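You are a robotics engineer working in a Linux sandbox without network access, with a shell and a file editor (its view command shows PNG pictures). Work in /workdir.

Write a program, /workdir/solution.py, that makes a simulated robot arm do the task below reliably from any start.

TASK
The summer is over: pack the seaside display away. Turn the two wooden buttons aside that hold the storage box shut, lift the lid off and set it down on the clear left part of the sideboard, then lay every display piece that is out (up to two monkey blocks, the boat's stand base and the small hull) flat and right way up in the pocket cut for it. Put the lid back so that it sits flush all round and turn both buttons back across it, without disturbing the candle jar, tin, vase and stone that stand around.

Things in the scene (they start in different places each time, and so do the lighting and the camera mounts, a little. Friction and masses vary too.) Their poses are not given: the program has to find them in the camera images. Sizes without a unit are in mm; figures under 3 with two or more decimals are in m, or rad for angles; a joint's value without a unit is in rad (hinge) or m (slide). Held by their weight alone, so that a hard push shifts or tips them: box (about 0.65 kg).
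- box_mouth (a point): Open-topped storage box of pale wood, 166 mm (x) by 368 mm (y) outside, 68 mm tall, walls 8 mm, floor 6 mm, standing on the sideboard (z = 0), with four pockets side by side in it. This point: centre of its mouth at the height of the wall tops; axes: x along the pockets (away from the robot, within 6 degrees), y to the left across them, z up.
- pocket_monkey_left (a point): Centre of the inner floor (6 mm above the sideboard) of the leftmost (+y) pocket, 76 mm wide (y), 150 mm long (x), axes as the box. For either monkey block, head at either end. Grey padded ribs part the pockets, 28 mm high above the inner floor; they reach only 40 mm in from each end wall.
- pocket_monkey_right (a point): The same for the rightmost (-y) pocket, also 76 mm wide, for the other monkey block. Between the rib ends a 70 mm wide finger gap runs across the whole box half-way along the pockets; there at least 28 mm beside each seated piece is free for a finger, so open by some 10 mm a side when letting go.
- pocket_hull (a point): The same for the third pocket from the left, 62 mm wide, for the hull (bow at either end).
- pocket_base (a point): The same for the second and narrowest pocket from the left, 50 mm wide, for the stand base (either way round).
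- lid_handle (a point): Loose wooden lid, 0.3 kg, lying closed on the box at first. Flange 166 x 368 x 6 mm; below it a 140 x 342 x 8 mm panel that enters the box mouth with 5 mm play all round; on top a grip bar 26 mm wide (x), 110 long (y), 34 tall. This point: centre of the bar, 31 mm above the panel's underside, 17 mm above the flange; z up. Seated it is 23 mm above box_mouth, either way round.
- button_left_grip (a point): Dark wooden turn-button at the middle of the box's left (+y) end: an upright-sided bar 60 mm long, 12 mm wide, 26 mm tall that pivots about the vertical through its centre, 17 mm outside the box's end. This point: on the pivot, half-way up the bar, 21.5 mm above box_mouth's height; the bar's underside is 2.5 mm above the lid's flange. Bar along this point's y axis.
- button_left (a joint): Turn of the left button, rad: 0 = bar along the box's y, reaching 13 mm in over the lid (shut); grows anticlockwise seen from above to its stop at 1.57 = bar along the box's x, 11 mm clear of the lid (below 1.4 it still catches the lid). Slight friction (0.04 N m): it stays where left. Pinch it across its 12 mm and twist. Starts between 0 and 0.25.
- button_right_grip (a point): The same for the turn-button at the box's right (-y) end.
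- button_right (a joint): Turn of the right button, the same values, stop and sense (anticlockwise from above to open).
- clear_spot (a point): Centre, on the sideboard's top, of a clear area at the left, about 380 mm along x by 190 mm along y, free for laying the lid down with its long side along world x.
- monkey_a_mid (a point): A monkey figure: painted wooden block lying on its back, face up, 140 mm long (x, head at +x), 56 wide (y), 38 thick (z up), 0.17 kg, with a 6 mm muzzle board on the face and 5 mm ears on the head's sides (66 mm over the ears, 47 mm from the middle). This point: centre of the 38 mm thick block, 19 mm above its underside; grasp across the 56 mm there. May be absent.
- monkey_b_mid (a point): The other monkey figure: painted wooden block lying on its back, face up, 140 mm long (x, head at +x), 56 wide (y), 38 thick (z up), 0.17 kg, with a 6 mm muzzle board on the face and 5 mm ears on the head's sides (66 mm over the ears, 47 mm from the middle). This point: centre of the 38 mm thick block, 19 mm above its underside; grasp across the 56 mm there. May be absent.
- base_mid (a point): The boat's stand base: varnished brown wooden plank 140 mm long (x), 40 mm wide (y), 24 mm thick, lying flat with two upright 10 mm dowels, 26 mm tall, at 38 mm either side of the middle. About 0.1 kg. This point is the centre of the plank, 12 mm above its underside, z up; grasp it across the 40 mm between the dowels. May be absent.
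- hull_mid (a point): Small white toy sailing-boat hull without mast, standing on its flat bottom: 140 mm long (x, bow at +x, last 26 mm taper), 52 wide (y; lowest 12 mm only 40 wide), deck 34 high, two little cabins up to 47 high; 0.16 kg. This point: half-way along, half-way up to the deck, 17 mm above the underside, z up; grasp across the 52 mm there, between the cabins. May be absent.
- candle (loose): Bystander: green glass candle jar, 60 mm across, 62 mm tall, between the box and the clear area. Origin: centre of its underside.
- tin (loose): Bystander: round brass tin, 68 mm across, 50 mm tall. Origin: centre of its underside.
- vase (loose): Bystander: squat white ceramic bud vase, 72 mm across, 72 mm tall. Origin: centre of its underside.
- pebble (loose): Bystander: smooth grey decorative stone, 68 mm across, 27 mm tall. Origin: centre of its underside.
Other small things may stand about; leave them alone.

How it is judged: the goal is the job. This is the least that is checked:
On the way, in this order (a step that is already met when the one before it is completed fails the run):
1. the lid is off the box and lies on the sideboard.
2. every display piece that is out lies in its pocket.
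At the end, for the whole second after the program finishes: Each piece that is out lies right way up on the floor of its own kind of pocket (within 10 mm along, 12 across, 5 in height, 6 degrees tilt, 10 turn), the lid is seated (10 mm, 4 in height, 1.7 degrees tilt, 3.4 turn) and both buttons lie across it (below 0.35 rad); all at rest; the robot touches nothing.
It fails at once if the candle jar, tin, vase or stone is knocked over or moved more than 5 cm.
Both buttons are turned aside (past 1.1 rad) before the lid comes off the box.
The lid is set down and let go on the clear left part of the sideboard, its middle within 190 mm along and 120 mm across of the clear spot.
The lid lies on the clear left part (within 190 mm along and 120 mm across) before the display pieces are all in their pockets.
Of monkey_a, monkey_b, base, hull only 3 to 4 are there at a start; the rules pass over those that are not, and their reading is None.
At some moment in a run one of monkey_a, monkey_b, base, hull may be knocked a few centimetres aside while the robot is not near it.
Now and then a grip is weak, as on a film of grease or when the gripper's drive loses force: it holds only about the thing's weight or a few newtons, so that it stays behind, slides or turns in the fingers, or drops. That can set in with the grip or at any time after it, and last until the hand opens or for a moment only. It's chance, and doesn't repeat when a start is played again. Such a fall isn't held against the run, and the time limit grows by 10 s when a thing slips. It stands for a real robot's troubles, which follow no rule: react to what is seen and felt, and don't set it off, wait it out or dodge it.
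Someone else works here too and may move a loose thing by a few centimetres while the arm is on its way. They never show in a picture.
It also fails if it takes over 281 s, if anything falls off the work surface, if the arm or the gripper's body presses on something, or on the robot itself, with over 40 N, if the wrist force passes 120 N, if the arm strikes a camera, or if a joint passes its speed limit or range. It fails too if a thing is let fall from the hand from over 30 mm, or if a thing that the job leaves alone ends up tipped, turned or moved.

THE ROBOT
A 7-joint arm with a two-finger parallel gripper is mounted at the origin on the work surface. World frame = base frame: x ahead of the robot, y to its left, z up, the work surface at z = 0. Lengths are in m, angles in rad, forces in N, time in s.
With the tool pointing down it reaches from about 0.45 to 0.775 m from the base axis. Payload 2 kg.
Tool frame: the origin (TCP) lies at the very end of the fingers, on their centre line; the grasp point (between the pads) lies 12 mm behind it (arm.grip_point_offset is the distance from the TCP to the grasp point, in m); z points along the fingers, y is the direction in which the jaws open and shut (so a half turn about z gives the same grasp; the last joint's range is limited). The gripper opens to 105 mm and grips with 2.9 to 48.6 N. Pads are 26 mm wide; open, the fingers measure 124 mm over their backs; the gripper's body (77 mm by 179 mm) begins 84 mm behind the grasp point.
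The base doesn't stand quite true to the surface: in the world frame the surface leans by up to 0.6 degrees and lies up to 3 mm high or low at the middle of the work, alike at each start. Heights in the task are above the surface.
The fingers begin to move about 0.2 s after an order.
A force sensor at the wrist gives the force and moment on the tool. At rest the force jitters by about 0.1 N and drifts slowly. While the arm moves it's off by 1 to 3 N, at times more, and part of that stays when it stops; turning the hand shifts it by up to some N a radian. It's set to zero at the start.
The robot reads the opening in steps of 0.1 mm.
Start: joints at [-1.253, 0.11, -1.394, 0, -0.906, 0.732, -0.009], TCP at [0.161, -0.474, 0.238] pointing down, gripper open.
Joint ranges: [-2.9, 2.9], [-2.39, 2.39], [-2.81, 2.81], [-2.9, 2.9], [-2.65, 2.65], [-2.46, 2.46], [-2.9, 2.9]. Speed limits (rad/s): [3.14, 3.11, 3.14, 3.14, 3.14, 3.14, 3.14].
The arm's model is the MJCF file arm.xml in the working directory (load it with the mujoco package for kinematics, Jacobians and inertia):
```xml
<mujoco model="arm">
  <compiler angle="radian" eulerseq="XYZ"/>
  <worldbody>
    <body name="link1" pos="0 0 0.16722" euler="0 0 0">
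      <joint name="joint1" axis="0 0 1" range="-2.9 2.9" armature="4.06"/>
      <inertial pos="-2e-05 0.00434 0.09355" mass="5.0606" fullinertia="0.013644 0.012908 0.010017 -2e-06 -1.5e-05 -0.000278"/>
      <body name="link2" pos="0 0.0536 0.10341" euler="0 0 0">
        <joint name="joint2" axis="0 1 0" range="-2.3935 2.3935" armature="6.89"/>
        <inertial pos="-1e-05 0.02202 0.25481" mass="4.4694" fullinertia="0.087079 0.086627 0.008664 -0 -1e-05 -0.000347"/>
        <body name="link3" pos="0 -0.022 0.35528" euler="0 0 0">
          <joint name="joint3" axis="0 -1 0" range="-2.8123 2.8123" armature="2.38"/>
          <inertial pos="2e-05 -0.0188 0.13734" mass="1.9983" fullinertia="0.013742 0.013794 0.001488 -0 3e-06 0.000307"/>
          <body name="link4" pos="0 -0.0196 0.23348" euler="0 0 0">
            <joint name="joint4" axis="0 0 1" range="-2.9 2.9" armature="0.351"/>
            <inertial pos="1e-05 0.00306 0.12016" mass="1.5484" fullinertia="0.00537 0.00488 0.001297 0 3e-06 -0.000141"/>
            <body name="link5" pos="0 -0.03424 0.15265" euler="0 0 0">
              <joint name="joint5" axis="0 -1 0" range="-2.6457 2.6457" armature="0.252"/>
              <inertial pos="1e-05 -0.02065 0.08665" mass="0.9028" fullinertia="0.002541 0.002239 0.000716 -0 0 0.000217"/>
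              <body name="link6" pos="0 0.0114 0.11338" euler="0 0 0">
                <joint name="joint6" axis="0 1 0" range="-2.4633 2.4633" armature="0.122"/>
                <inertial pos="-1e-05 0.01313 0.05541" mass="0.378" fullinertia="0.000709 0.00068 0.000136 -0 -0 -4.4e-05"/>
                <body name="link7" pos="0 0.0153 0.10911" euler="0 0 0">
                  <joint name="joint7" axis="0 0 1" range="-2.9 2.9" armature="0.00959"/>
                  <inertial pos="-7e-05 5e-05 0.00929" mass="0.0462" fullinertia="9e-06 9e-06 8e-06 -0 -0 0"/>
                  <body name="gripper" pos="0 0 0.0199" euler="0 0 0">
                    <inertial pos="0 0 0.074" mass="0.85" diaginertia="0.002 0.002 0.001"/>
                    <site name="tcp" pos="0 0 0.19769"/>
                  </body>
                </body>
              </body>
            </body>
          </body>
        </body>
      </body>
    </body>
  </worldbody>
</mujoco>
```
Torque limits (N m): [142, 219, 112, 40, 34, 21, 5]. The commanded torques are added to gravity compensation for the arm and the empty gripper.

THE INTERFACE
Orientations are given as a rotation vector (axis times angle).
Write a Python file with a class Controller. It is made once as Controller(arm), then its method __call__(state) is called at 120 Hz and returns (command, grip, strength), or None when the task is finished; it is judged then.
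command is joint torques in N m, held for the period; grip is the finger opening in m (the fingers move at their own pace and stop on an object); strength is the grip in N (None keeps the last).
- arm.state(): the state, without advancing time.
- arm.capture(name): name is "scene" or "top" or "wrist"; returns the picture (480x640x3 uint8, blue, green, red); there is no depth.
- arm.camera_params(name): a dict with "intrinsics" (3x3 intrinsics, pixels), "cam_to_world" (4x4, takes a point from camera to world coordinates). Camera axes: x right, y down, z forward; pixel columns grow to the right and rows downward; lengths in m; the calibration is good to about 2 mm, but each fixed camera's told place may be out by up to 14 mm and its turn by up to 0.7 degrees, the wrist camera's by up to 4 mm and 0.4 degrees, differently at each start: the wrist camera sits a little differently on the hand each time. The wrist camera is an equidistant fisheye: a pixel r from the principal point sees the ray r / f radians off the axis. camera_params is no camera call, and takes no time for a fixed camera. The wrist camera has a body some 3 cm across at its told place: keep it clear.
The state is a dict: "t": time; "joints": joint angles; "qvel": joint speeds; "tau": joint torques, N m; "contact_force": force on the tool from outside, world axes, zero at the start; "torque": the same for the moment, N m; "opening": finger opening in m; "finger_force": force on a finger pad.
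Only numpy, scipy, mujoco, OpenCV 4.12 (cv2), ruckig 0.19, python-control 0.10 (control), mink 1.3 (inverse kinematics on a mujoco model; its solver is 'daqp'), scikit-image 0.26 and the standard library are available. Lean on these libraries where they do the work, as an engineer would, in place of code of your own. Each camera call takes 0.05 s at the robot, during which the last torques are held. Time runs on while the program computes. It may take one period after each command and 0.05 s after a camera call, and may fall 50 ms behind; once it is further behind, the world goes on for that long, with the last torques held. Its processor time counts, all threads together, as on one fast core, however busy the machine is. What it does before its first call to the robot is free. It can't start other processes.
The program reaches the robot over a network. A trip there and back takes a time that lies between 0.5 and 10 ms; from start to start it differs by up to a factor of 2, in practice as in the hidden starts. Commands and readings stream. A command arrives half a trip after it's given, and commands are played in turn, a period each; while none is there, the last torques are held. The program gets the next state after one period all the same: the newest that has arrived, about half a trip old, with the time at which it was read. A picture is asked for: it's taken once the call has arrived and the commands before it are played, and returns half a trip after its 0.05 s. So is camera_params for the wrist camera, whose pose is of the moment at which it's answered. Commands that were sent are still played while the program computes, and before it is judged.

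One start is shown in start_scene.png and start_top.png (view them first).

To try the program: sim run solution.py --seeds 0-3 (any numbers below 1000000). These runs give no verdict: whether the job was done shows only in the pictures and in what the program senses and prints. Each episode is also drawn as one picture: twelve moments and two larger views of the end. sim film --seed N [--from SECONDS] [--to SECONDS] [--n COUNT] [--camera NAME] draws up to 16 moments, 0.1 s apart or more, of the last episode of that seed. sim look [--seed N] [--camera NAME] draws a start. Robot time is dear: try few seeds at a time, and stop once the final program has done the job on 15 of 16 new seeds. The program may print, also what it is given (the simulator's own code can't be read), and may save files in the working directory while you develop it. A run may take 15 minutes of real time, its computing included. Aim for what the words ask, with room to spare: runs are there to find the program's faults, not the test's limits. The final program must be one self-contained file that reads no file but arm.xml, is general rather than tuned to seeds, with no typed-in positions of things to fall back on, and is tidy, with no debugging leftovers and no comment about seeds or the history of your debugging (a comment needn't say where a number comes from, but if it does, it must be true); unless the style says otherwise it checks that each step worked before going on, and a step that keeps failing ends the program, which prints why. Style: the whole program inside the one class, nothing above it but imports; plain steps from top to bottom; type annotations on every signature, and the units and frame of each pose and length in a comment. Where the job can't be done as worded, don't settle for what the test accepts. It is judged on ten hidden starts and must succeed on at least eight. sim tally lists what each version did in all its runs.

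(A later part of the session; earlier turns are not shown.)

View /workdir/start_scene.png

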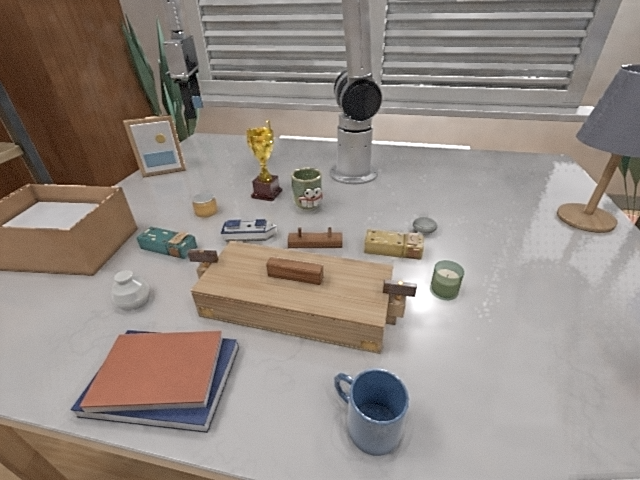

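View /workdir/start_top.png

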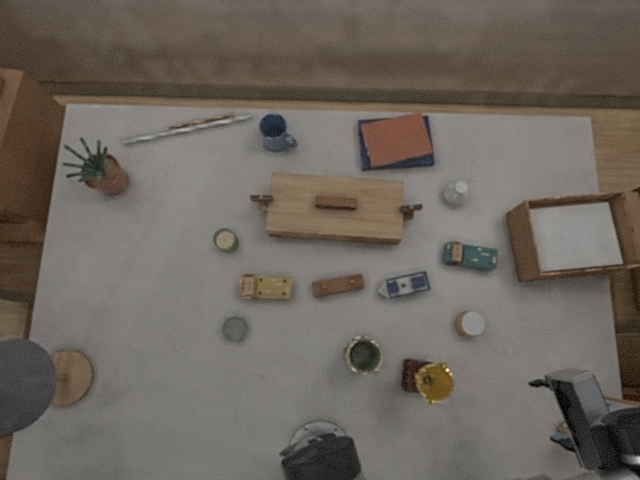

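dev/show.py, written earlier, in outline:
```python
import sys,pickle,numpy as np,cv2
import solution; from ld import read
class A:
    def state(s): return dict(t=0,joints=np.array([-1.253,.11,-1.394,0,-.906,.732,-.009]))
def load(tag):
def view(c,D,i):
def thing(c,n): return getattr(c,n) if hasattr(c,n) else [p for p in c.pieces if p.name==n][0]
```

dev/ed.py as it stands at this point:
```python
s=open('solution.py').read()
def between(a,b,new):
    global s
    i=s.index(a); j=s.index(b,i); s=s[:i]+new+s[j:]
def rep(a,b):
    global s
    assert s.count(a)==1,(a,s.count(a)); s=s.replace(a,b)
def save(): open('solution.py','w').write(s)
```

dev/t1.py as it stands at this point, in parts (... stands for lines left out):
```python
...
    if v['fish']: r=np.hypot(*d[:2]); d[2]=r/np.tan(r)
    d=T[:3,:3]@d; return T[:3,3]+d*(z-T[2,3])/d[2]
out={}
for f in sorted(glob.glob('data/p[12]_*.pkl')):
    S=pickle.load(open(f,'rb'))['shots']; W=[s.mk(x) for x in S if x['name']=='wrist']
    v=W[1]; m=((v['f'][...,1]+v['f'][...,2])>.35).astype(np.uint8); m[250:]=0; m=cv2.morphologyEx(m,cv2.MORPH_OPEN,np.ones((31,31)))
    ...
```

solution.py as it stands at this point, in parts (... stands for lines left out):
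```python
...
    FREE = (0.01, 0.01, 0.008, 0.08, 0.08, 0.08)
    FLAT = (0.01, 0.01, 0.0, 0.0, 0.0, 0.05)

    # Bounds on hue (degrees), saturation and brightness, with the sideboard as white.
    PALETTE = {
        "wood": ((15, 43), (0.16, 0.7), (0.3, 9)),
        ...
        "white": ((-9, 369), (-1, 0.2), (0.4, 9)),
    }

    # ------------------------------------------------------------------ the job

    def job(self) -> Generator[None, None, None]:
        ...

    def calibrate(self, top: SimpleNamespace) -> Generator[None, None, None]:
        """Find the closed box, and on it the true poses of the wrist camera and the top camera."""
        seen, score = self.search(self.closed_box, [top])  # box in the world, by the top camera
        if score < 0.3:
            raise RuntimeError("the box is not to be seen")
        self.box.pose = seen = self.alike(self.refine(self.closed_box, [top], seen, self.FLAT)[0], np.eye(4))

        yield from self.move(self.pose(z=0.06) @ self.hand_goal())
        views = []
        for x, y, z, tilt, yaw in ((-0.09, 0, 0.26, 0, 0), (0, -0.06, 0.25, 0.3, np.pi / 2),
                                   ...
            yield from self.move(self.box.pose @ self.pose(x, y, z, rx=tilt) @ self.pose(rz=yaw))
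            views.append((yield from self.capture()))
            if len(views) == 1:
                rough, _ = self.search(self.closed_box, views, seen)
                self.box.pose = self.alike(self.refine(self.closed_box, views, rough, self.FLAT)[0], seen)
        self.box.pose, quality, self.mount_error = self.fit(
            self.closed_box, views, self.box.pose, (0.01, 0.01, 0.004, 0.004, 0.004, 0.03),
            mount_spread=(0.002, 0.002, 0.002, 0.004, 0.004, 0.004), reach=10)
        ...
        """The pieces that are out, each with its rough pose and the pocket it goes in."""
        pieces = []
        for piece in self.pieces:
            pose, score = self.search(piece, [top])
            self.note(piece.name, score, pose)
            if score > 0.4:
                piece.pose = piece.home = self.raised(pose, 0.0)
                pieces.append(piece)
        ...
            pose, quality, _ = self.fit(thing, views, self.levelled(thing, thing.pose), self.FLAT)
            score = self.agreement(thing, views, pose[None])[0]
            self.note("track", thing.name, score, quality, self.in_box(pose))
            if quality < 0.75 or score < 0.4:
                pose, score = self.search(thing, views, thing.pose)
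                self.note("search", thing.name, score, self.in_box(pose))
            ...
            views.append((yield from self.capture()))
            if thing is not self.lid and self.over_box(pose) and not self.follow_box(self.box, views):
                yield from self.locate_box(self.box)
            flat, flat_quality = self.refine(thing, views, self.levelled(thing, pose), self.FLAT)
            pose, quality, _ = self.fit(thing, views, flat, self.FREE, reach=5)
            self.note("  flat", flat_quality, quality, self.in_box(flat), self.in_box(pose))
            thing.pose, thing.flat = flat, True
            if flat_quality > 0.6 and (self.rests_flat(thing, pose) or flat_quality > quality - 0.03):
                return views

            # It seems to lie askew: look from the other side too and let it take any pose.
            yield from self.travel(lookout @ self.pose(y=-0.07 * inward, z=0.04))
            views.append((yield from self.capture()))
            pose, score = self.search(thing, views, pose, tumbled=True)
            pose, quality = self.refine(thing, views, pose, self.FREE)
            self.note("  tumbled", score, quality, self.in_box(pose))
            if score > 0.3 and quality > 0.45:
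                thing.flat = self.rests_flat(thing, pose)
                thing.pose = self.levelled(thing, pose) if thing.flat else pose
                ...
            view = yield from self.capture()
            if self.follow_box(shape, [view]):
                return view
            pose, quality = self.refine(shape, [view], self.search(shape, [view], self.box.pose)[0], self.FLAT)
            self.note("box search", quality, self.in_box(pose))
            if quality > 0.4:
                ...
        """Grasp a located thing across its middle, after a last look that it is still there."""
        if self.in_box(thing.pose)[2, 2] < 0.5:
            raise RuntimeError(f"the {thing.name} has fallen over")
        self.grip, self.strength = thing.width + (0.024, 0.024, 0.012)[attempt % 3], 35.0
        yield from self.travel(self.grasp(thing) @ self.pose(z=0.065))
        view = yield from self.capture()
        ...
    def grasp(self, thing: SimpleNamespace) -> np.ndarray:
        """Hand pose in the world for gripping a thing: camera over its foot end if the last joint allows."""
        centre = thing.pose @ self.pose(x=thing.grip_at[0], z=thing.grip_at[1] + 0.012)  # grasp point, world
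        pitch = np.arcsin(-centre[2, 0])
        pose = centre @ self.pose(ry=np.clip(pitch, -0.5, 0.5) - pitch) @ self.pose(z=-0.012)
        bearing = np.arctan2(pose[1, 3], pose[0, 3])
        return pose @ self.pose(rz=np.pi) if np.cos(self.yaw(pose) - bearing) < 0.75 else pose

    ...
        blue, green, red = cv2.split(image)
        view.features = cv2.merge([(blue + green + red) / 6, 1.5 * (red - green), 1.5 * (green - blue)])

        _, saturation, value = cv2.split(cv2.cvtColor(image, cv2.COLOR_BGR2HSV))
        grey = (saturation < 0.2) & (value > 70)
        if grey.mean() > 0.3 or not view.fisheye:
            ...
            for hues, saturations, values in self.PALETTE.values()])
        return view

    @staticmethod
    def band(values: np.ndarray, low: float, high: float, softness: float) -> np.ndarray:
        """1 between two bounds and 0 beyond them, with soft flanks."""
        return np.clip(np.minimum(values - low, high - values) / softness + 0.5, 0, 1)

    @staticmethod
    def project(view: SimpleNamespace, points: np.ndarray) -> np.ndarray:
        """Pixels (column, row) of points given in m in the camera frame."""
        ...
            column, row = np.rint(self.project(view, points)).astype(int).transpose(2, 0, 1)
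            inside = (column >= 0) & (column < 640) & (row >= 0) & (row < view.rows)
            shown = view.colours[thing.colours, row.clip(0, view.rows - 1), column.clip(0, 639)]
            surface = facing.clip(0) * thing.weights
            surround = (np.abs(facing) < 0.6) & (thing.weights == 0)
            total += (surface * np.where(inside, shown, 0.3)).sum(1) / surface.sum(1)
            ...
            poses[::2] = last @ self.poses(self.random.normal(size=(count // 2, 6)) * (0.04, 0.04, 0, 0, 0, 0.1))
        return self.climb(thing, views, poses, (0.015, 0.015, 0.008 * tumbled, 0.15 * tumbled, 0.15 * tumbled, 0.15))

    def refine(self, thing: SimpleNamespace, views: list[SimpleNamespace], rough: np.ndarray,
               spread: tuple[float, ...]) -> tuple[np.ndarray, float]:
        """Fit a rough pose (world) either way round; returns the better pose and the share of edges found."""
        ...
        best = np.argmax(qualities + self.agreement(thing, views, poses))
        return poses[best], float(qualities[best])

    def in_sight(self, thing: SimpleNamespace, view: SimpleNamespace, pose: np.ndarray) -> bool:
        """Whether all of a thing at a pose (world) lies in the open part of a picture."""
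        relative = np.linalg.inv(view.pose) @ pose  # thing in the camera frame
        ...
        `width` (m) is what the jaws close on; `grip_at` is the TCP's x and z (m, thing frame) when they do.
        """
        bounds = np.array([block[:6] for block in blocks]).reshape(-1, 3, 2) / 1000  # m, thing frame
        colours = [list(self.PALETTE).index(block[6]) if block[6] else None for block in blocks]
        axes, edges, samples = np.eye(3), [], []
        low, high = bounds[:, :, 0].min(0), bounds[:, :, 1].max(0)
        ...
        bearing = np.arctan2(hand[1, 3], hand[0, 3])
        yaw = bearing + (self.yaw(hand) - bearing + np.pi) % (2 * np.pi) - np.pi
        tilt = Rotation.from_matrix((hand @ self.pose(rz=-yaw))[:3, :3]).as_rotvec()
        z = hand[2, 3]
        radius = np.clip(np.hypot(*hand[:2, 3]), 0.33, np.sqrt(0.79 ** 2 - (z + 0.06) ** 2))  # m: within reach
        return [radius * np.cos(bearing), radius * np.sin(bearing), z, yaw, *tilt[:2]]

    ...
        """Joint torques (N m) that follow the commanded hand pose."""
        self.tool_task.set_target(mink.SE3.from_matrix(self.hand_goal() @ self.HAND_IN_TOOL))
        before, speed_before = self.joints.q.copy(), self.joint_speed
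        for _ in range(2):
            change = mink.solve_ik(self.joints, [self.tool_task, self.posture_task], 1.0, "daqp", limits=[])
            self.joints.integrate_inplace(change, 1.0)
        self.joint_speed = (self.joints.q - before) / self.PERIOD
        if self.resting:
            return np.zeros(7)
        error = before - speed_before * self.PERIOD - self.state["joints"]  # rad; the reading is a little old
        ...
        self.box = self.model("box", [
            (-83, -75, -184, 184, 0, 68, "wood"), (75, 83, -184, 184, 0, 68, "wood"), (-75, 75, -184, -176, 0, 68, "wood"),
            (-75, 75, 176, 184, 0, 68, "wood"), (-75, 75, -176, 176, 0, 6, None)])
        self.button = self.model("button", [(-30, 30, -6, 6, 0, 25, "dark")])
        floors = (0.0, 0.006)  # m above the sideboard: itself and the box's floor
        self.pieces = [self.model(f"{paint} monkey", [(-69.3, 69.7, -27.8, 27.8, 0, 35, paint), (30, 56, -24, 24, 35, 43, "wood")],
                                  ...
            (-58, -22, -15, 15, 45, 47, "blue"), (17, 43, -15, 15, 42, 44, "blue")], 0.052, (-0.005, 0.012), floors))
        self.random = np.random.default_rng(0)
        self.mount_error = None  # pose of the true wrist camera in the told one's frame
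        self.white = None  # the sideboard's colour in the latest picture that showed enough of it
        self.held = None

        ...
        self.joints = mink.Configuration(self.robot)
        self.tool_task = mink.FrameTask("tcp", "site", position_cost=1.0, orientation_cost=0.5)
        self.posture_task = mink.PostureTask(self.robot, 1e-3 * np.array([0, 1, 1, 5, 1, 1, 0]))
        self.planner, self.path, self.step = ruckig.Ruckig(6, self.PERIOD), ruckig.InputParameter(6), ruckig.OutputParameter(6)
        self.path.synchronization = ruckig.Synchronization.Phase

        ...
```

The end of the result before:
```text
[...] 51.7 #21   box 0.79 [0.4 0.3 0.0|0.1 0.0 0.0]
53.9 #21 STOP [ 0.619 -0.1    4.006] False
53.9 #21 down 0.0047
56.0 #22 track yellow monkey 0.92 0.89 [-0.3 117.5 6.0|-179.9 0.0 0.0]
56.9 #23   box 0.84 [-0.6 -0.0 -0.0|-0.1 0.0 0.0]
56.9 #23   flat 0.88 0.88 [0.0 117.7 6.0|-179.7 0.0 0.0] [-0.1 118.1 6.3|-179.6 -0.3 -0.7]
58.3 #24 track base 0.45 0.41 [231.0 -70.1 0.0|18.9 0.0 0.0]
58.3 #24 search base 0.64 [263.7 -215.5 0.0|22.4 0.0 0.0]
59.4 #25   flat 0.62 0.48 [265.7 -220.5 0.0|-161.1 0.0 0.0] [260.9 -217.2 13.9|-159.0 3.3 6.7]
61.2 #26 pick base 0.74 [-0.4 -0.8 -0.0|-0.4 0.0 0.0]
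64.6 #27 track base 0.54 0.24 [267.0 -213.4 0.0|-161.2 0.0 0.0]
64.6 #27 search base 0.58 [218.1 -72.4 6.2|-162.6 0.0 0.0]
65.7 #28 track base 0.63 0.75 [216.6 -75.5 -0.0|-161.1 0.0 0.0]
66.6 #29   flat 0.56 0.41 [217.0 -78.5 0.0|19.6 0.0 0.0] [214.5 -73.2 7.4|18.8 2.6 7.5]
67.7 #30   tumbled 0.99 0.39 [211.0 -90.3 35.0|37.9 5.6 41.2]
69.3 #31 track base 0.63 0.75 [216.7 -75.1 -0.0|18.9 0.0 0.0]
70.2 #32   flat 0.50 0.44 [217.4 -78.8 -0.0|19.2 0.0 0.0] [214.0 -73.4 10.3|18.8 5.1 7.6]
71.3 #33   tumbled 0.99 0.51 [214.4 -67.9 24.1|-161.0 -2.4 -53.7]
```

```bash
cd /workdir; python dev/show.py 675_116 0,16-26 1; cat > dev/t8.py <<'E'
import sys,time,glob; sys.path.insert(0,'dev')
from show import *
np.set_printoptions(precision=2,suppress=True,linewidth=170)
for tag in ['old0']+[g[7:-4] for g in sorted(glob.glob('data/r_*.pkl'))]:
    D,c=load(tag); R={}
    for i in range(len(D['shots'])):
        v=view(c,D,i)
        last={f[0][0]:f for f in sorted(D['fits'],key=lambda f:f[4]) if f[1][-1]==i and f[4]>.85}
        for n,f in last.items():
            th=thing(c,n); X=np.linalg.inv(v.pose)@f[3]; k=(th.normals[:,2]>.5)&(th.colours==th.colours[0])&(th.weights>0)
            uv=np.rint(c.project(v,th.points[k]@X[:3,:3].T+X[:3,3])).astype(int); uv=uv[(uv[:,1]<v.rows)&(uv.min(1)>=0)&(uv[:,0]<640)]
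            if len(uv)>8: R.setdefault(n,[]).append(np.median(v.hsv[uv[:,1],uv[:,0]],0))
    print(tag)
    for n,r in R.items(): print('  ',n,np.min(r,0),np.median(r,0),np.max(r,0))
E
python dev/t8.py
```

View /workdir/m.png

```text
old0
   closed_box [24.65  0.26  0.95] [24.8   0.26  0.96] [25.22  0.29  1.01]
   button [13.95  0.24  0.38] [16.1   0.3   0.41] [17.97  0.35  0.46]
   lid [24.25  0.26  0.95] [24.86  0.26  0.96] [24.93  0.27  0.97]
   teal monkey [185.69   0.31   0.61] [186.29   0.32   0.66] [187.75   0.38   0.7 ]
   box [24.75  0.26  0.92] [24.89  0.26  0.95] [30.4   0.31  1.45]
   base [20.55  0.36  0.69] [20.7   0.38  0.72] [24.89  0.41  1.1 ]
   hull [223.07   0.32   0.53] [225.89   0.37   0.65] [226.58   0.42   0.85]
   yellow monkey [39.69  0.37  0.84] [40.2   0.38  0.9 ] [40.42  0.39  0.93]
675_116
   closed_box [32.28  0.28  0.96] [32.45  0.29  0.98] [32.92  0.32  0.99]
   button [20.33  0.17  0.49] [20.83  0.19  0.51] [22.25  0.23  0.53]
   lid [32.04  0.27  0.88] [32.27  0.28  0.93] [33.37  0.28  1.03]
   base [19.4   0.31  0.63] [20.26  0.33  0.7 ] [21.64  0.37  1.03]
860_247
   closed_box [35.56  0.26  0.99] [35.73  0.26  1.04] [35.88  0.3   1.09]
   button [18.49  0.24  0.43] [19.22  0.25  0.48] [19.93  0.26  0.5 ]
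   lid [35.4   0.26  0.96] [35.48  0.27  0.99] [35.87  0.27  1.04]
   yellow monkey [42.79  0.36  0.89] [44.74  0.38  0.98] [45.05  0.39  1.26]
```

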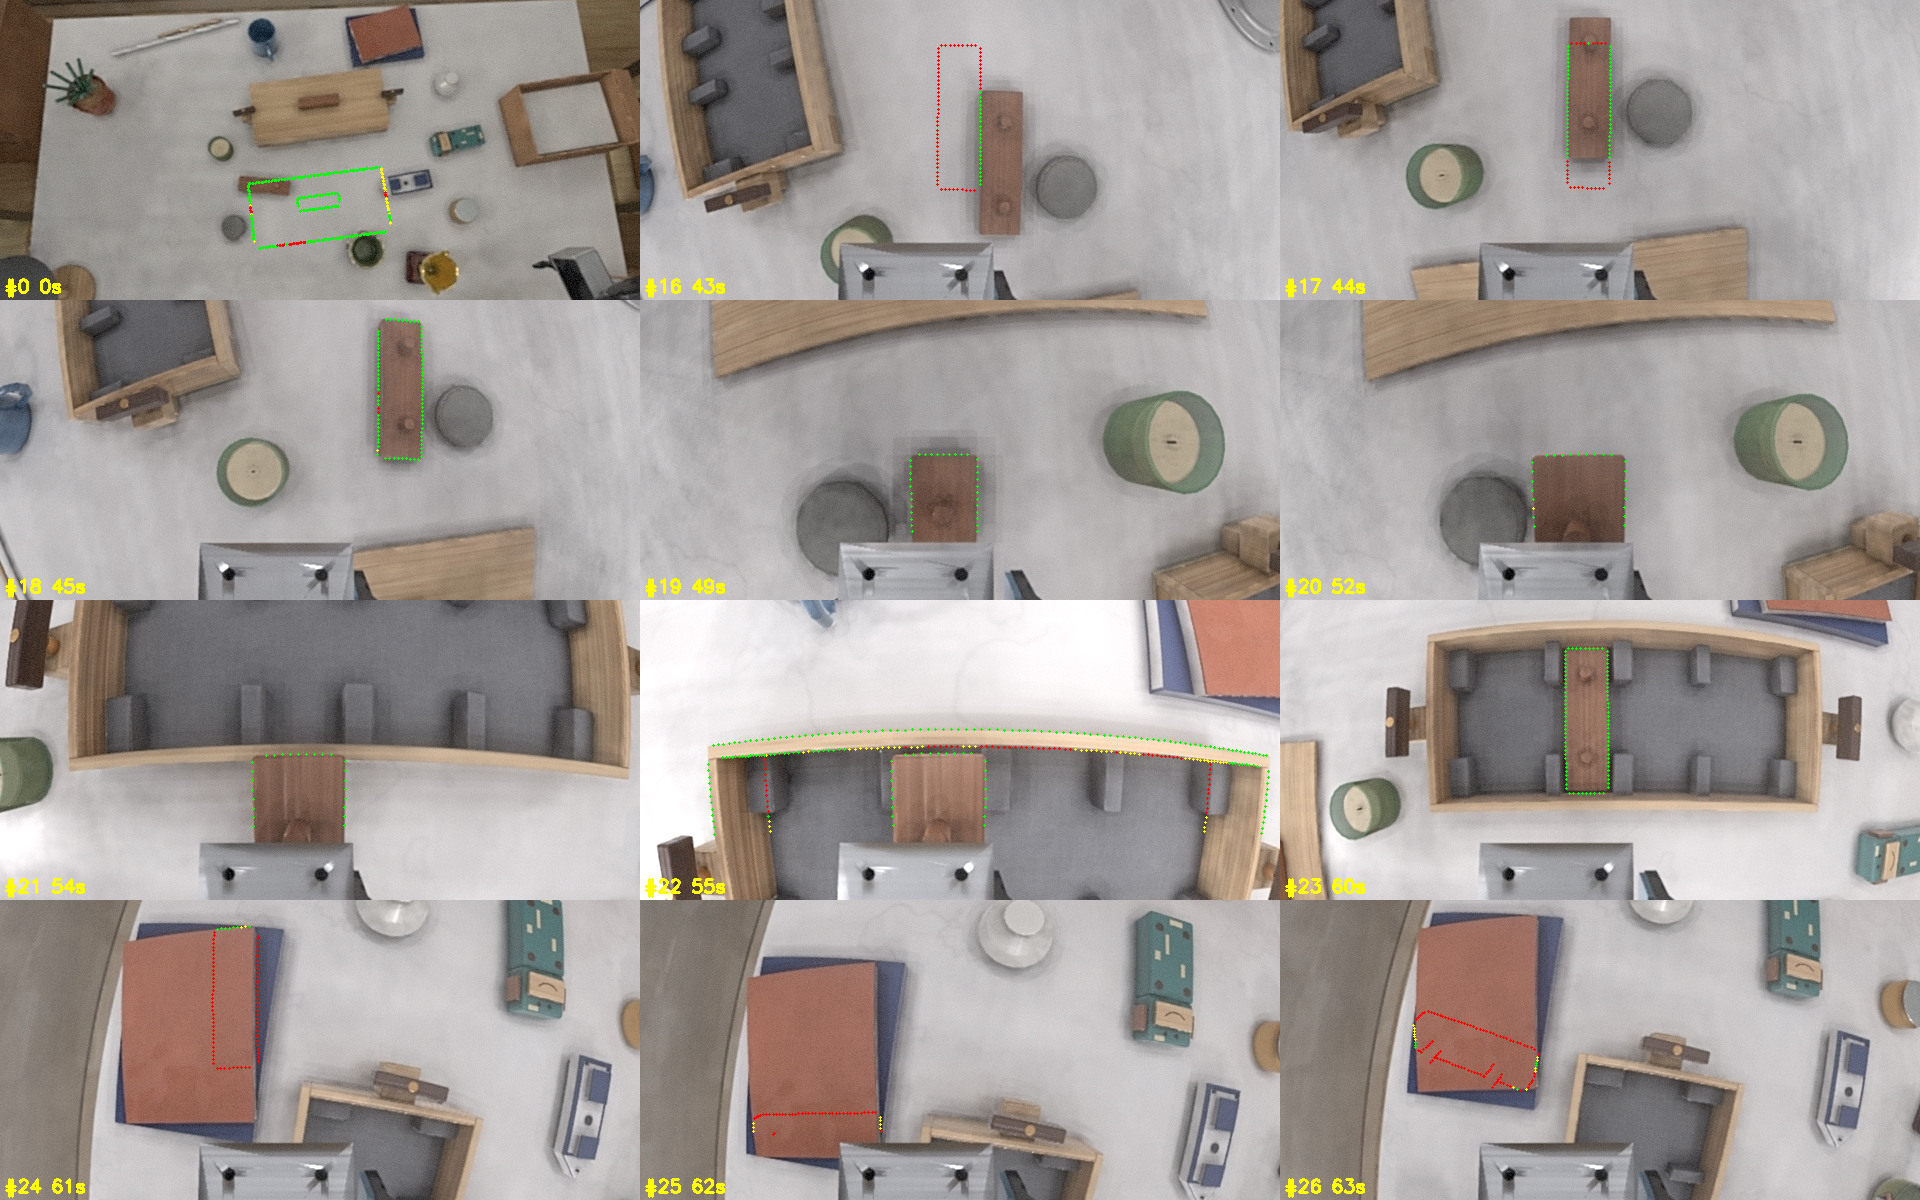

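```bash
cd /workdir; cat > dev/edit7.py <<'E'
from ed import *
between("    # Bounds on hue (degrees)","    # ------------------------------------------------------------------ the job",'''    # Bounds on hue (degrees) and least saturation of each paint, with the sideboard as white.
    PAINTS = {"wood": (15, 43, 0.16), "brown": (14, 29, 0.25), "yellow": (36.5, 60, 0.26),
              "teal": (140, 203, 0.12), "blue": (205, 260, 0.16)}
    COLOURS = (*PAINTS, "dark", "white")

''')
between("        _, saturation, value = cv2.split(cv2.cvtColor(image, cv2.COLOR_BGR2HSV))","    @staticmethod\n    def band",'''        if camera not in self.white:  # each camera's first picture shows mostly bare sideboard
            _, saturation, value = cv2.split(cv2.cvtColor(image, cv2.COLOR_BGR2HSV))
            self.white[camera] = np.median(image[(saturation < 0.2) & (value > 70)], axis=0)
        view.hsv = cv2.cvtColor(image / self.white[camera], cv2.COLOR_BGR2HSV)
        hue, saturation, value = cv2.split(view.hsv)
        maps = {paint: self.band(hue, low, high, 4) * self.band(saturation, least, 2, 0.08)
                for paint, (low, high, least) in self.PAINTS.items()}
        maps["brown"] *= self.band(saturation * (1 - hue / 60), 0.18, 2, 0.05)  # redder than the pale wood
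        maps["dark"] = self.band(value, -1, 0.65, 0.2) * self.band(saturation, 0.1, 2, 0.08)
        maps["white"] = self.band(saturation, -1, 0.2, 0.08)
        view.colours = np.stack([maps[colour] for colour in self.COLOURS])
        return view

''')
rep("list(self.PALETTE).index(block[6])","self.COLOURS.index(block[6])")
rep("        self.white = None  # the sideboard's colour in the latest picture that showed enough of it","        self.white = {}  # the sideboard's colour (blue, green, red) in each camera")
between("            surface = facing.clip(0) * thing.weights","    def refine(",'''            seen = np.where(inside, shown, 0.3)
            main = facing.clip(0) * thing.weights * (thing.colours == thing.colours[0])
            trim = facing.clip(0) * thing.weights - main
            share = (main * seen).sum(1) / (main.sum(1) + 1e-9)
            total += share * (0.7 + 0.3 * ((trim * seen).sum(1) + 1e-9) / (trim.sum(1) + 1e-9))
            total -= (inside * shown)[:, thing.weights == 0].mean(1)
        return total / len(views)

    def guesses(self, thing: SimpleNamespace, view: SimpleNamespace, around: np.ndarray | None,
                tumbled: bool) -> np.ndarray:
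        """Random poses (world) that put a thing where a picture shows its colour, or near a given pose (world)."""
        count = 1500
        rays = self.rays(view, np.argwhere(view.colours[thing.colours[0], :view.rows] > 0.5)[:, ::-1])
        lifts = self.random.choice(thing.rests, len(rays)) + tumbled * self.random.uniform(0, 0.05, len(rays))  # m
        drop = self.box.pose[2, 3] + lifts + 0.7 * thing.height - view.pose[2, 3]  # m, from the camera
        spots = view.pose[:3, 3] + rays * (drop / rays[:, 2])[:, None]  # m, world
        spots = spots[self.plausible(thing, spots, around)]
        poses = np.tile(np.eye(4), (count if len(spots) else 0, 1, 1))
        if len(spots):
            turns = np.column_stack([self.random.uniform(-np.pi, np.pi, count),
                                     self.random.normal(0, 0.3 * tumbled, (count, 2))])  # rad: yaw, pitch, roll
            poses[:, :3, :3] = self.box.pose[:3, :3] @ Rotation.from_euler("ZYX", turns).as_matrix()
            anchors = self.random.choice(thing.points[(thing.colours == thing.colours[0]) & (thing.weights > 0)], count)
            anchors[:, 2] = 0.7 * thing.height  # m, thing frame: the point that is taken to lie at the spot
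            poses[:, :3, 3] = self.random.choice(spots, count) - np.einsum("pij,pj->pi", poses[:, :3, :3], anchors)
        if around is None:
            return poses
        shifts = self.poses(self.random.normal(size=(count // 2, 6)) * (0.04, 0.04, 0, 0, 0, 0.1))
        return np.concatenate([poses, (around if tumbled else self.levelled(thing, around)) @ shifts])

    def plausible(self, thing: SimpleNamespace, spots: np.ndarray, around: np.ndarray | None) -> np.ndarray:
        """Which spots (m, world) a thing may be at: ahead, within reach, and near a pose (world) if one is given."""
        reach = np.hypot(spots[:, 0], spots[:, 1])  # m
        keep = (reach > 0.36) & (reach < 0.79) & (spots[:, 0] > 0.2)
        if around is not None:
            keep &= np.linalg.norm(spots[:, :2] - around[:2, 3], axis=1) < 0.25
        if thing.name == "base":  # the lid's bar looks just like it
            keep &= (np.abs((spots - self.lid.pose[:3, 3]) @ self.lid.pose[:3, :2]) > (0.16, 0.08)).any(1)
        return keep

    def search(self, thing: SimpleNamespace, views: list[SimpleNamespace], around: np.ndarray | None = None,
               tumbled: bool = False) -> tuple[np.ndarray, float, float]:
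        """Find a thing, lying flat unless `tumbled`, near a pose (world) if one is given.

        Guesses climb the colour score by shrinking random steps; the best few are then fitted to the edges.
        Returns the pose (world), its colour score and the share of its outline that was found.
        """
        poses = self.guesses(thing, views[0], around, tumbled)
        if not len(poses):
            return np.eye(4), 0.0, 0.0
        scores = self.agreement(thing, views, poses)
        spread = np.array([0.015, 0.012, 0.008 * tumbled, 0.15 * tumbled, 0.15 * tumbled, 0.15])  # m, rad
        for stage, survivors in enumerate((50, 40, 30, 20, 15, 12, 10, 8, 8, 8, 8)):
            best = self.best_distinct(poses, scores, survivors, 0.008)
            steps = self.random.normal(size=(len(best), 16, 6)) * spread * 0.8 ** stage
            steps[:, 0] = 0
            trials = (best[:, None] @ self.poses(steps.reshape(-1, 6)).reshape(-1, 16, 4, 4)).reshape(-1, 4, 4)
            scores = self.agreement(thing, views, trials) * self.plausible(thing, trials[:, :3, 3], around)
            winners = 16 * np.arange(len(best)) + scores.reshape(-1, 16).argmax(1)
            poses, scores = trials[winners], scores[winners]

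        fits = []
        middle = (thing.blocks[:, 0, 0].min() + thing.blocks[:, 0, 1].max()) / 2  # m, thing frame: x
        contenders = scores >= scores.max() - 0.25
        for rough in self.best_distinct(poses[contenders], scores[contenders], 3, 0.015):
            rough = rough if tumbled else self.levelled(thing, rough)
            for start in (rough, rough @ self.pose(x=2 * middle, rz=np.pi)):
                pose, quality, _ = self.fit(thing, views, start, self.FREE if tumbled else self.FLAT)
                fits.append((pose, float(self.agreement(thing, views, pose[None])[0]), quality))
        return fits[np.argmax([score + quality for _, score, quality in fits])]

    @staticmethod
    def best_distinct(poses: np.ndarray, scores: np.ndarray, count: int, apart: float) -> np.ndarray:
        """The best-scoring poses (world) that differ by `apart` (m) at a point 50 mm along their x or z."""
        marks = np.hstack([poses[:, :3, 3] + 0.05 * poses[:, :3, axis] for axis in (0, 2)])  # m, world
        left, chosen = np.argsort(-scores), []
        while len(left) and len(chosen) < count:
            chosen.append(left[0])
            left = left[np.abs(marks[left] - marks[left[0]]).max(1) > apart]
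        return poses[chosen]

''')
between("    def refine(","    def in_sight","")
between("        seen, score = self.search(self.closed_box, [top])","        yield from self.move(self.pose(z=0.06)",'''        seen, score, _ = self.search(self.closed_box, [top])  # box in the world, by the top camera
        if score < 0.3:
            raise RuntimeError("the box is not to be seen")
        self.box.pose = seen = self.alike(seen, np.eye(4))

''')
between("                rough, _ = self.search(self.closed_box","        self.box.pose, quality, self.mount_error",'''                self.box.pose = self.alike(self.search(self.closed_box, views, seen)[0], seen)
''')
rep('''            pose, score = self.search(piece, [top])
            self.note(piece.name, score, pose)
            if score > 0.4:''','''            pose, score, quality = self.search(piece, [top])
            self.note(piece.name, score, quality, pose)
            if score > 0.3 and score + quality > 1.0:''')
between("            if quality < 0.75 or score < 0.4:","            inward =",'''            if quality < 0.75 or score < 0.3:
                pose, score, quality = self.search(thing, views, thing.pose)
                self.note("search", thing.name, score, quality, self.in_box(pose))
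            if score < 0.25:
                yield from self.travel(lookout @ self.pose(x=-0.02, z=0.13))
                pose, score, quality = self.search(thing, [(yield from self.capture())], thing.pose, tumbled=True)
                self.note("wide", thing.name, score, quality, self.in_box(pose))
                if score > 0.2:
                    thing.pose = self.levelled(thing, pose)
                continue
            if attempt < 3 and not self.in_sight(thing, views[0], pose):
                thing.pose = pose
                continue

''')
rep("flat, flat_quality = self.refine(thing, views, self.levelled(thing, pose), self.FLAT)","flat, flat_quality, _ = self.fit(thing, views, self.levelled(thing, pose), self.FLAT, reach=3)")
rep("if flat_quality > 0.6 and","if flat_quality > 0.65 and")
rep('''            pose, score = self.search(thing, views, pose, tumbled=True)
            pose, quality = self.refine(thing, views, pose, self.FREE)
''','''            pose, score, quality = self.search(thing, views, pose, tumbled=True)
''')
rep("if score > 0.3 and quality > 0.45:","if score > 0.3 and quality > 0.55:")
rep("pose, quality = self.refine(shape, [view], self.search(shape, [view], self.box.pose)[0], self.FLAT)","pose, _, quality = self.search(shape, [view], self.box.pose)")
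rep("        self.button = self.model(","        self.box.pose = np.eye(4)  # until the box is found, its frame stands in for the sideboard's plane\n        self.button = self.model(")
between("        z = hand[2, 3]\n","    def wait(",'''        wrist = hand[:3, 3] + 0.327 * hand[:3, 2] - (0, 0, 0.271)  # m, world axes: from the shoulder to the sixth joint
        excess = max(np.hypot(*wrist[:2]) - np.sqrt(0.79 ** 2 - wrist[2] ** 2), 0.0)  # m beyond an easy reach
        radius = max(np.hypot(*hand[:2, 3]) - excess, 0.33)  # m
        return [radius * np.cos(bearing), radius * np.sin(bearing), hand[2, 3], yaw, *tilt[:2]]

''')
rep('''        for _ in range(2):
            change = mink.solve_ik(self.joints, [self.tool_task, self.posture_task], 1.0, "daqp", limits=[])
            self.joints.integrate_inplace(change, 1.0)
        self.joint_speed = (self.joints.q - before) / self.PERIOD
''','''        self.joint_speed = mink.solve_ik(self.joints, [self.tool_task, self.posture_task], self.PERIOD, "daqp",
                                         limits=self.joint_limits)
        self.joints.integrate_inplace(self.joint_speed, self.PERIOD)
''')
rep("        self.planner, self.path","""        self.joint_limits = [mink.ConfigurationLimit(self.robot, min_distance_from_limits=0.05),
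                             mink.VelocityLimit(self.robot, {f"joint{number}": 2.2 for number in range(1, 8)})]
        self.planner, self.path""")
rep('''        pitch = np.arcsin(-centre[2, 0])
        pose = centre @ self.pose(ry=np.clip(pitch, -0.5, 0.5) - pitch) @ self.pose(z=-0.012)
''','''        yaw, pitch, roll = Rotation.from_matrix(centre[:3, :3]).as_euler("ZYX")
        centre[:3, :3] = Rotation.from_euler("ZYX", [yaw, *np.clip([pitch, roll], -0.45, 0.45)]).as_matrix()
        pose = centre @ self.pose(z=-0.012)
''')
rep("thing.width + (0.024, 0.024, 0.012)[attempt % 3]","thing.width + (0.012 if thing.flat and thing is not self.lid else 0.024)")
save()
E
python dev/edit7.py; cat > dev/t9.py <<'E'
import sys,time,glob; sys.path.insert(0,'dev')
from show import *
def f(P): return '[%.0f %.0f %.0f|%.0f]'%(*(P[:3,3]*1e3),np.degrees(np.arctan2(P[1,0],P[0,0])))
tops=[]
for g in sorted(glob.glob('data/p[12]_*.pkl')):
    s=pickle.load(open(g,'rb'))['shots'][0]; tops.append((g,s['im'],s['p']))
for g in sorted(glob.glob('data/r_*.pkl')):
    s=read(g[7:-4])['shots'][0]; tops.append((g,s['picture'],s['told']))
for g,im,p in tops:
    c=solution.Controller(A()); v=c.make_view('top',im,p,None); t=time.process_time()
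    B,sc,q=c.search(c.closed_box,[v]); c.box.pose=c.alike(B,np.eye(4)); c.lid.pose=c.target(c.lid,'box'); o=['%.2f %.2f'%(sc,q)+f(c.box.pose)]
    for th in c.pieces:
        P,sc,q=c.search(th,[v]); o.append(th.name[:4]+' %.2f %.2f'%(sc,q)+f(P))
    print(g[5:16],*o,f(c.find_clear_spot(v)),'%.1f'%(time.process_time()-t))
E
python dev/t9.py; cat > dev/t10.py <<'E'
import sys,time,glob; sys.path.insert(0,'dev')
from show import *
def f(P): return '[%.0f %.0f %.0f|%.0f]'%(*(P[:3,3]*1e3),np.degrees(np.arctan2(P[1,0],P[0,0])))
for tag,L in (('675_116',(('base',16,-.2,.18),('base',17,-.2,.2),('base',23,0.04,0),('hull',24,-.2,-.2),('teal monkey',25,-.1,-.3),('base',26,.1,-.1),('yellow monkey',23,0,0))),('old0',(('base',33,.03,0.),('base',47,.03,0),('hull',47,0,.03),('hull',42,-.17,-.2),('yellow monkey',47,0,0),('yellow monkey',48,-.1,-.33),('base',48,-.1,-.36),('base',23,0,0),('teal monkey',23,0,.07)))):
    D,c=load(tag); view(c,D,0); view(c,D,1)
    for n,i,x,y in L:
        c.box.pose=D['shots'][i]['box']; c.lid.pose=c.box.pose@c.pose(-.2,.47); v=view(c,D,i); t=time.process_time()
        print(tag,n,i,[f(c.in_box(P))+' %.2f %.2f'%(sc,q) for P,sc,q in (c.search(thing(c,n),[v],c.box.pose@c.pose(x,y,rz=1)) for _ in range(3))],'%.2f'%((time.process_time()-t)/3))
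E
python dev/t10.py
```

```text
p1_17168661 0.61 0.92[662 -39 -0|-6] teal 0.84 0.92[453 150 -0|71] yell 0.80 0.86[559 -392 -0|90] base 0.93 1.00[448 -35 -0|-104] hull 0.47 0.93[441 -222 -0|83] [435 455 -0|-0] 2.7
p2_17447853 0.61 0.94[660 -35 0|-5] teal 0.83 0.96[448 -227 0|95] yell 0.91 0.92[452 157 0|95] base 0.17 0.47[238 -263 0|-44] hull 0.38 0.84[575 -388 0|103] [445 445 0|0] 2.2
p2_17447864 0.61 0.87[653 -8 0|-3] teal 0.87 0.86[441 153 0|107] yell 0.87 0.88[552 -407 0|90] base 0.81 1.00[442 -24 0|81] hull 0.45 0.93[435 -228 0|102] [490 435 0|-0] 2.3
p2_17447897 0.64 0.78[648 -37 0|-1] teal 0.77 0.93[424 163 -0|108] yell 0.89 0.94[439 -29 0|81] base 0.52 0.99[536 -400 0|77] hull 0.09 0.30[794 -128 -0|59] [445 445 0|-0] 2.4
r_675_116.p 0.61 0.92[638 20 0|5] teal 0.75 0.96[536 -359 0|100] yell 0.32 0.30[200 -287 0|162] base 0.86 1.00[430 179 0|82] hull 0.46 0.93[420 -205 0|97] [415 475 0|-0] 2.8
r_860_247.p 0.60 0.94[660 -35 -0|-5] teal 0.83 0.97[447 -227 0|95] yell 0.90 0.92[452 157 -0|95] base 0.12 0.47[247 -239 -0|-11] hull 0.37 0.85[574 -387 -0|104] [445 445 -0|-0] 3.3
675_116 base 16 ['[-233 234 0|77] 0.88 0.98', '[-233 234 -0|-103] 0.88 0.98', '[-233 234 -0|77] 0.88 0.98'] 0.78
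675_116 base 17 ['[-233 234 -0|-103] 0.94 1.00', '[-233 234 0|-103] 0.94 1.00', '[-233 234 0|-103] 0.94 1.00'] 0.32
675_116 base 23 ['[-3 40 6|0] 1.00 0.92', '[-3 40 6|0] 1.00 0.92', '[-3 40 6|0] 1.00 0.92'] 0.37
675_116 hull 24 ['[-241 -206 -0|93] 0.35 0.96', '[-241 -206 0|93] 0.35 0.96', '[-241 -206 0|93] 0.34 0.96'] 1.29
675_116 teal monkey 25 ['[-141 -372 0|95] 0.50 0.74', '[-141 -372 -0|95] 0.50 0.74', '[-141 -372 -0|95] 0.50 0.74'] 0.85
675_116 base 26 ['[90 -17 0|57] 0.30 0.00', '[38 -40 6|21] 0.30 0.00', '[97 -18 0|36] 0.30 0.00'] 0.30
675_116 yellow monkey 23 ['[-170 31 0|66] 0.24 0.00', '[-170 -38 0|-105] 0.24 0.00', '[-162 126 0|81] 0.24 0.00'] 0.22
old0 base 33 ['[-3 40 6|-180] 0.90 1.00', '[-3 40 6|-180] 0.90 1.00', '[-3 40 6|-180] 0.90 1.00'] 0.78
old0 base 47 ['[-2 40 6|-180] 0.84 0.85', '[-2 40 6|-180] 0.84 0.85', '[-2 40 6|-180] 0.84 0.85'] 0.59
old0 hull 47 ['[1 -33 6|-180] 0.60 1.00', '[1 -33 6|-180] 0.60 1.00', '[1 -33 6|-180] 0.60 1.00'] 1.01
old0 hull 42 ['[-205 -196 0|90] 0.58 1.00', '[-205 -196 -0|90] 0.58 1.00', '[-205 -196 0|90] 0.58 1.00'] 1.06
old0 yellow monkey 47 ['[-173 -20 -0|65] 0.24 0.00', '[-174 51 0|-114] 0.24 0.00', '[-187 65 0|52] 0.24 0.00'] 0.31
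old0 yellow monkey 48 ['[-75 -358 0|95] 0.86 0.95', '[-75 -358 -0|95] 0.86 0.95', '[-75 -358 0|95] 0.86 0.95'] 0.45
old0 base 48 ['[-138 -173 -0|54] 0.30 0.00', '[-125 -180 0|40] 0.30 0.00', '[-10 -150 6|-123] 0.30 0.00'] 0.48
old0 base 23 ['[-11 -202 -0|-180] 0.33 0.59', '[-11 -201 -0|4] 0.32 0.51', '[20 -201 0|179] 0.30 0.55'] 1.28
old0 teal monkey 23 ['[-12 117 6|-179] 0.86 0.99', '[-12 117 6|-179] 0.86 0.99', '[-12 117 6|-179] 0.86 0.99'] 0.32
```

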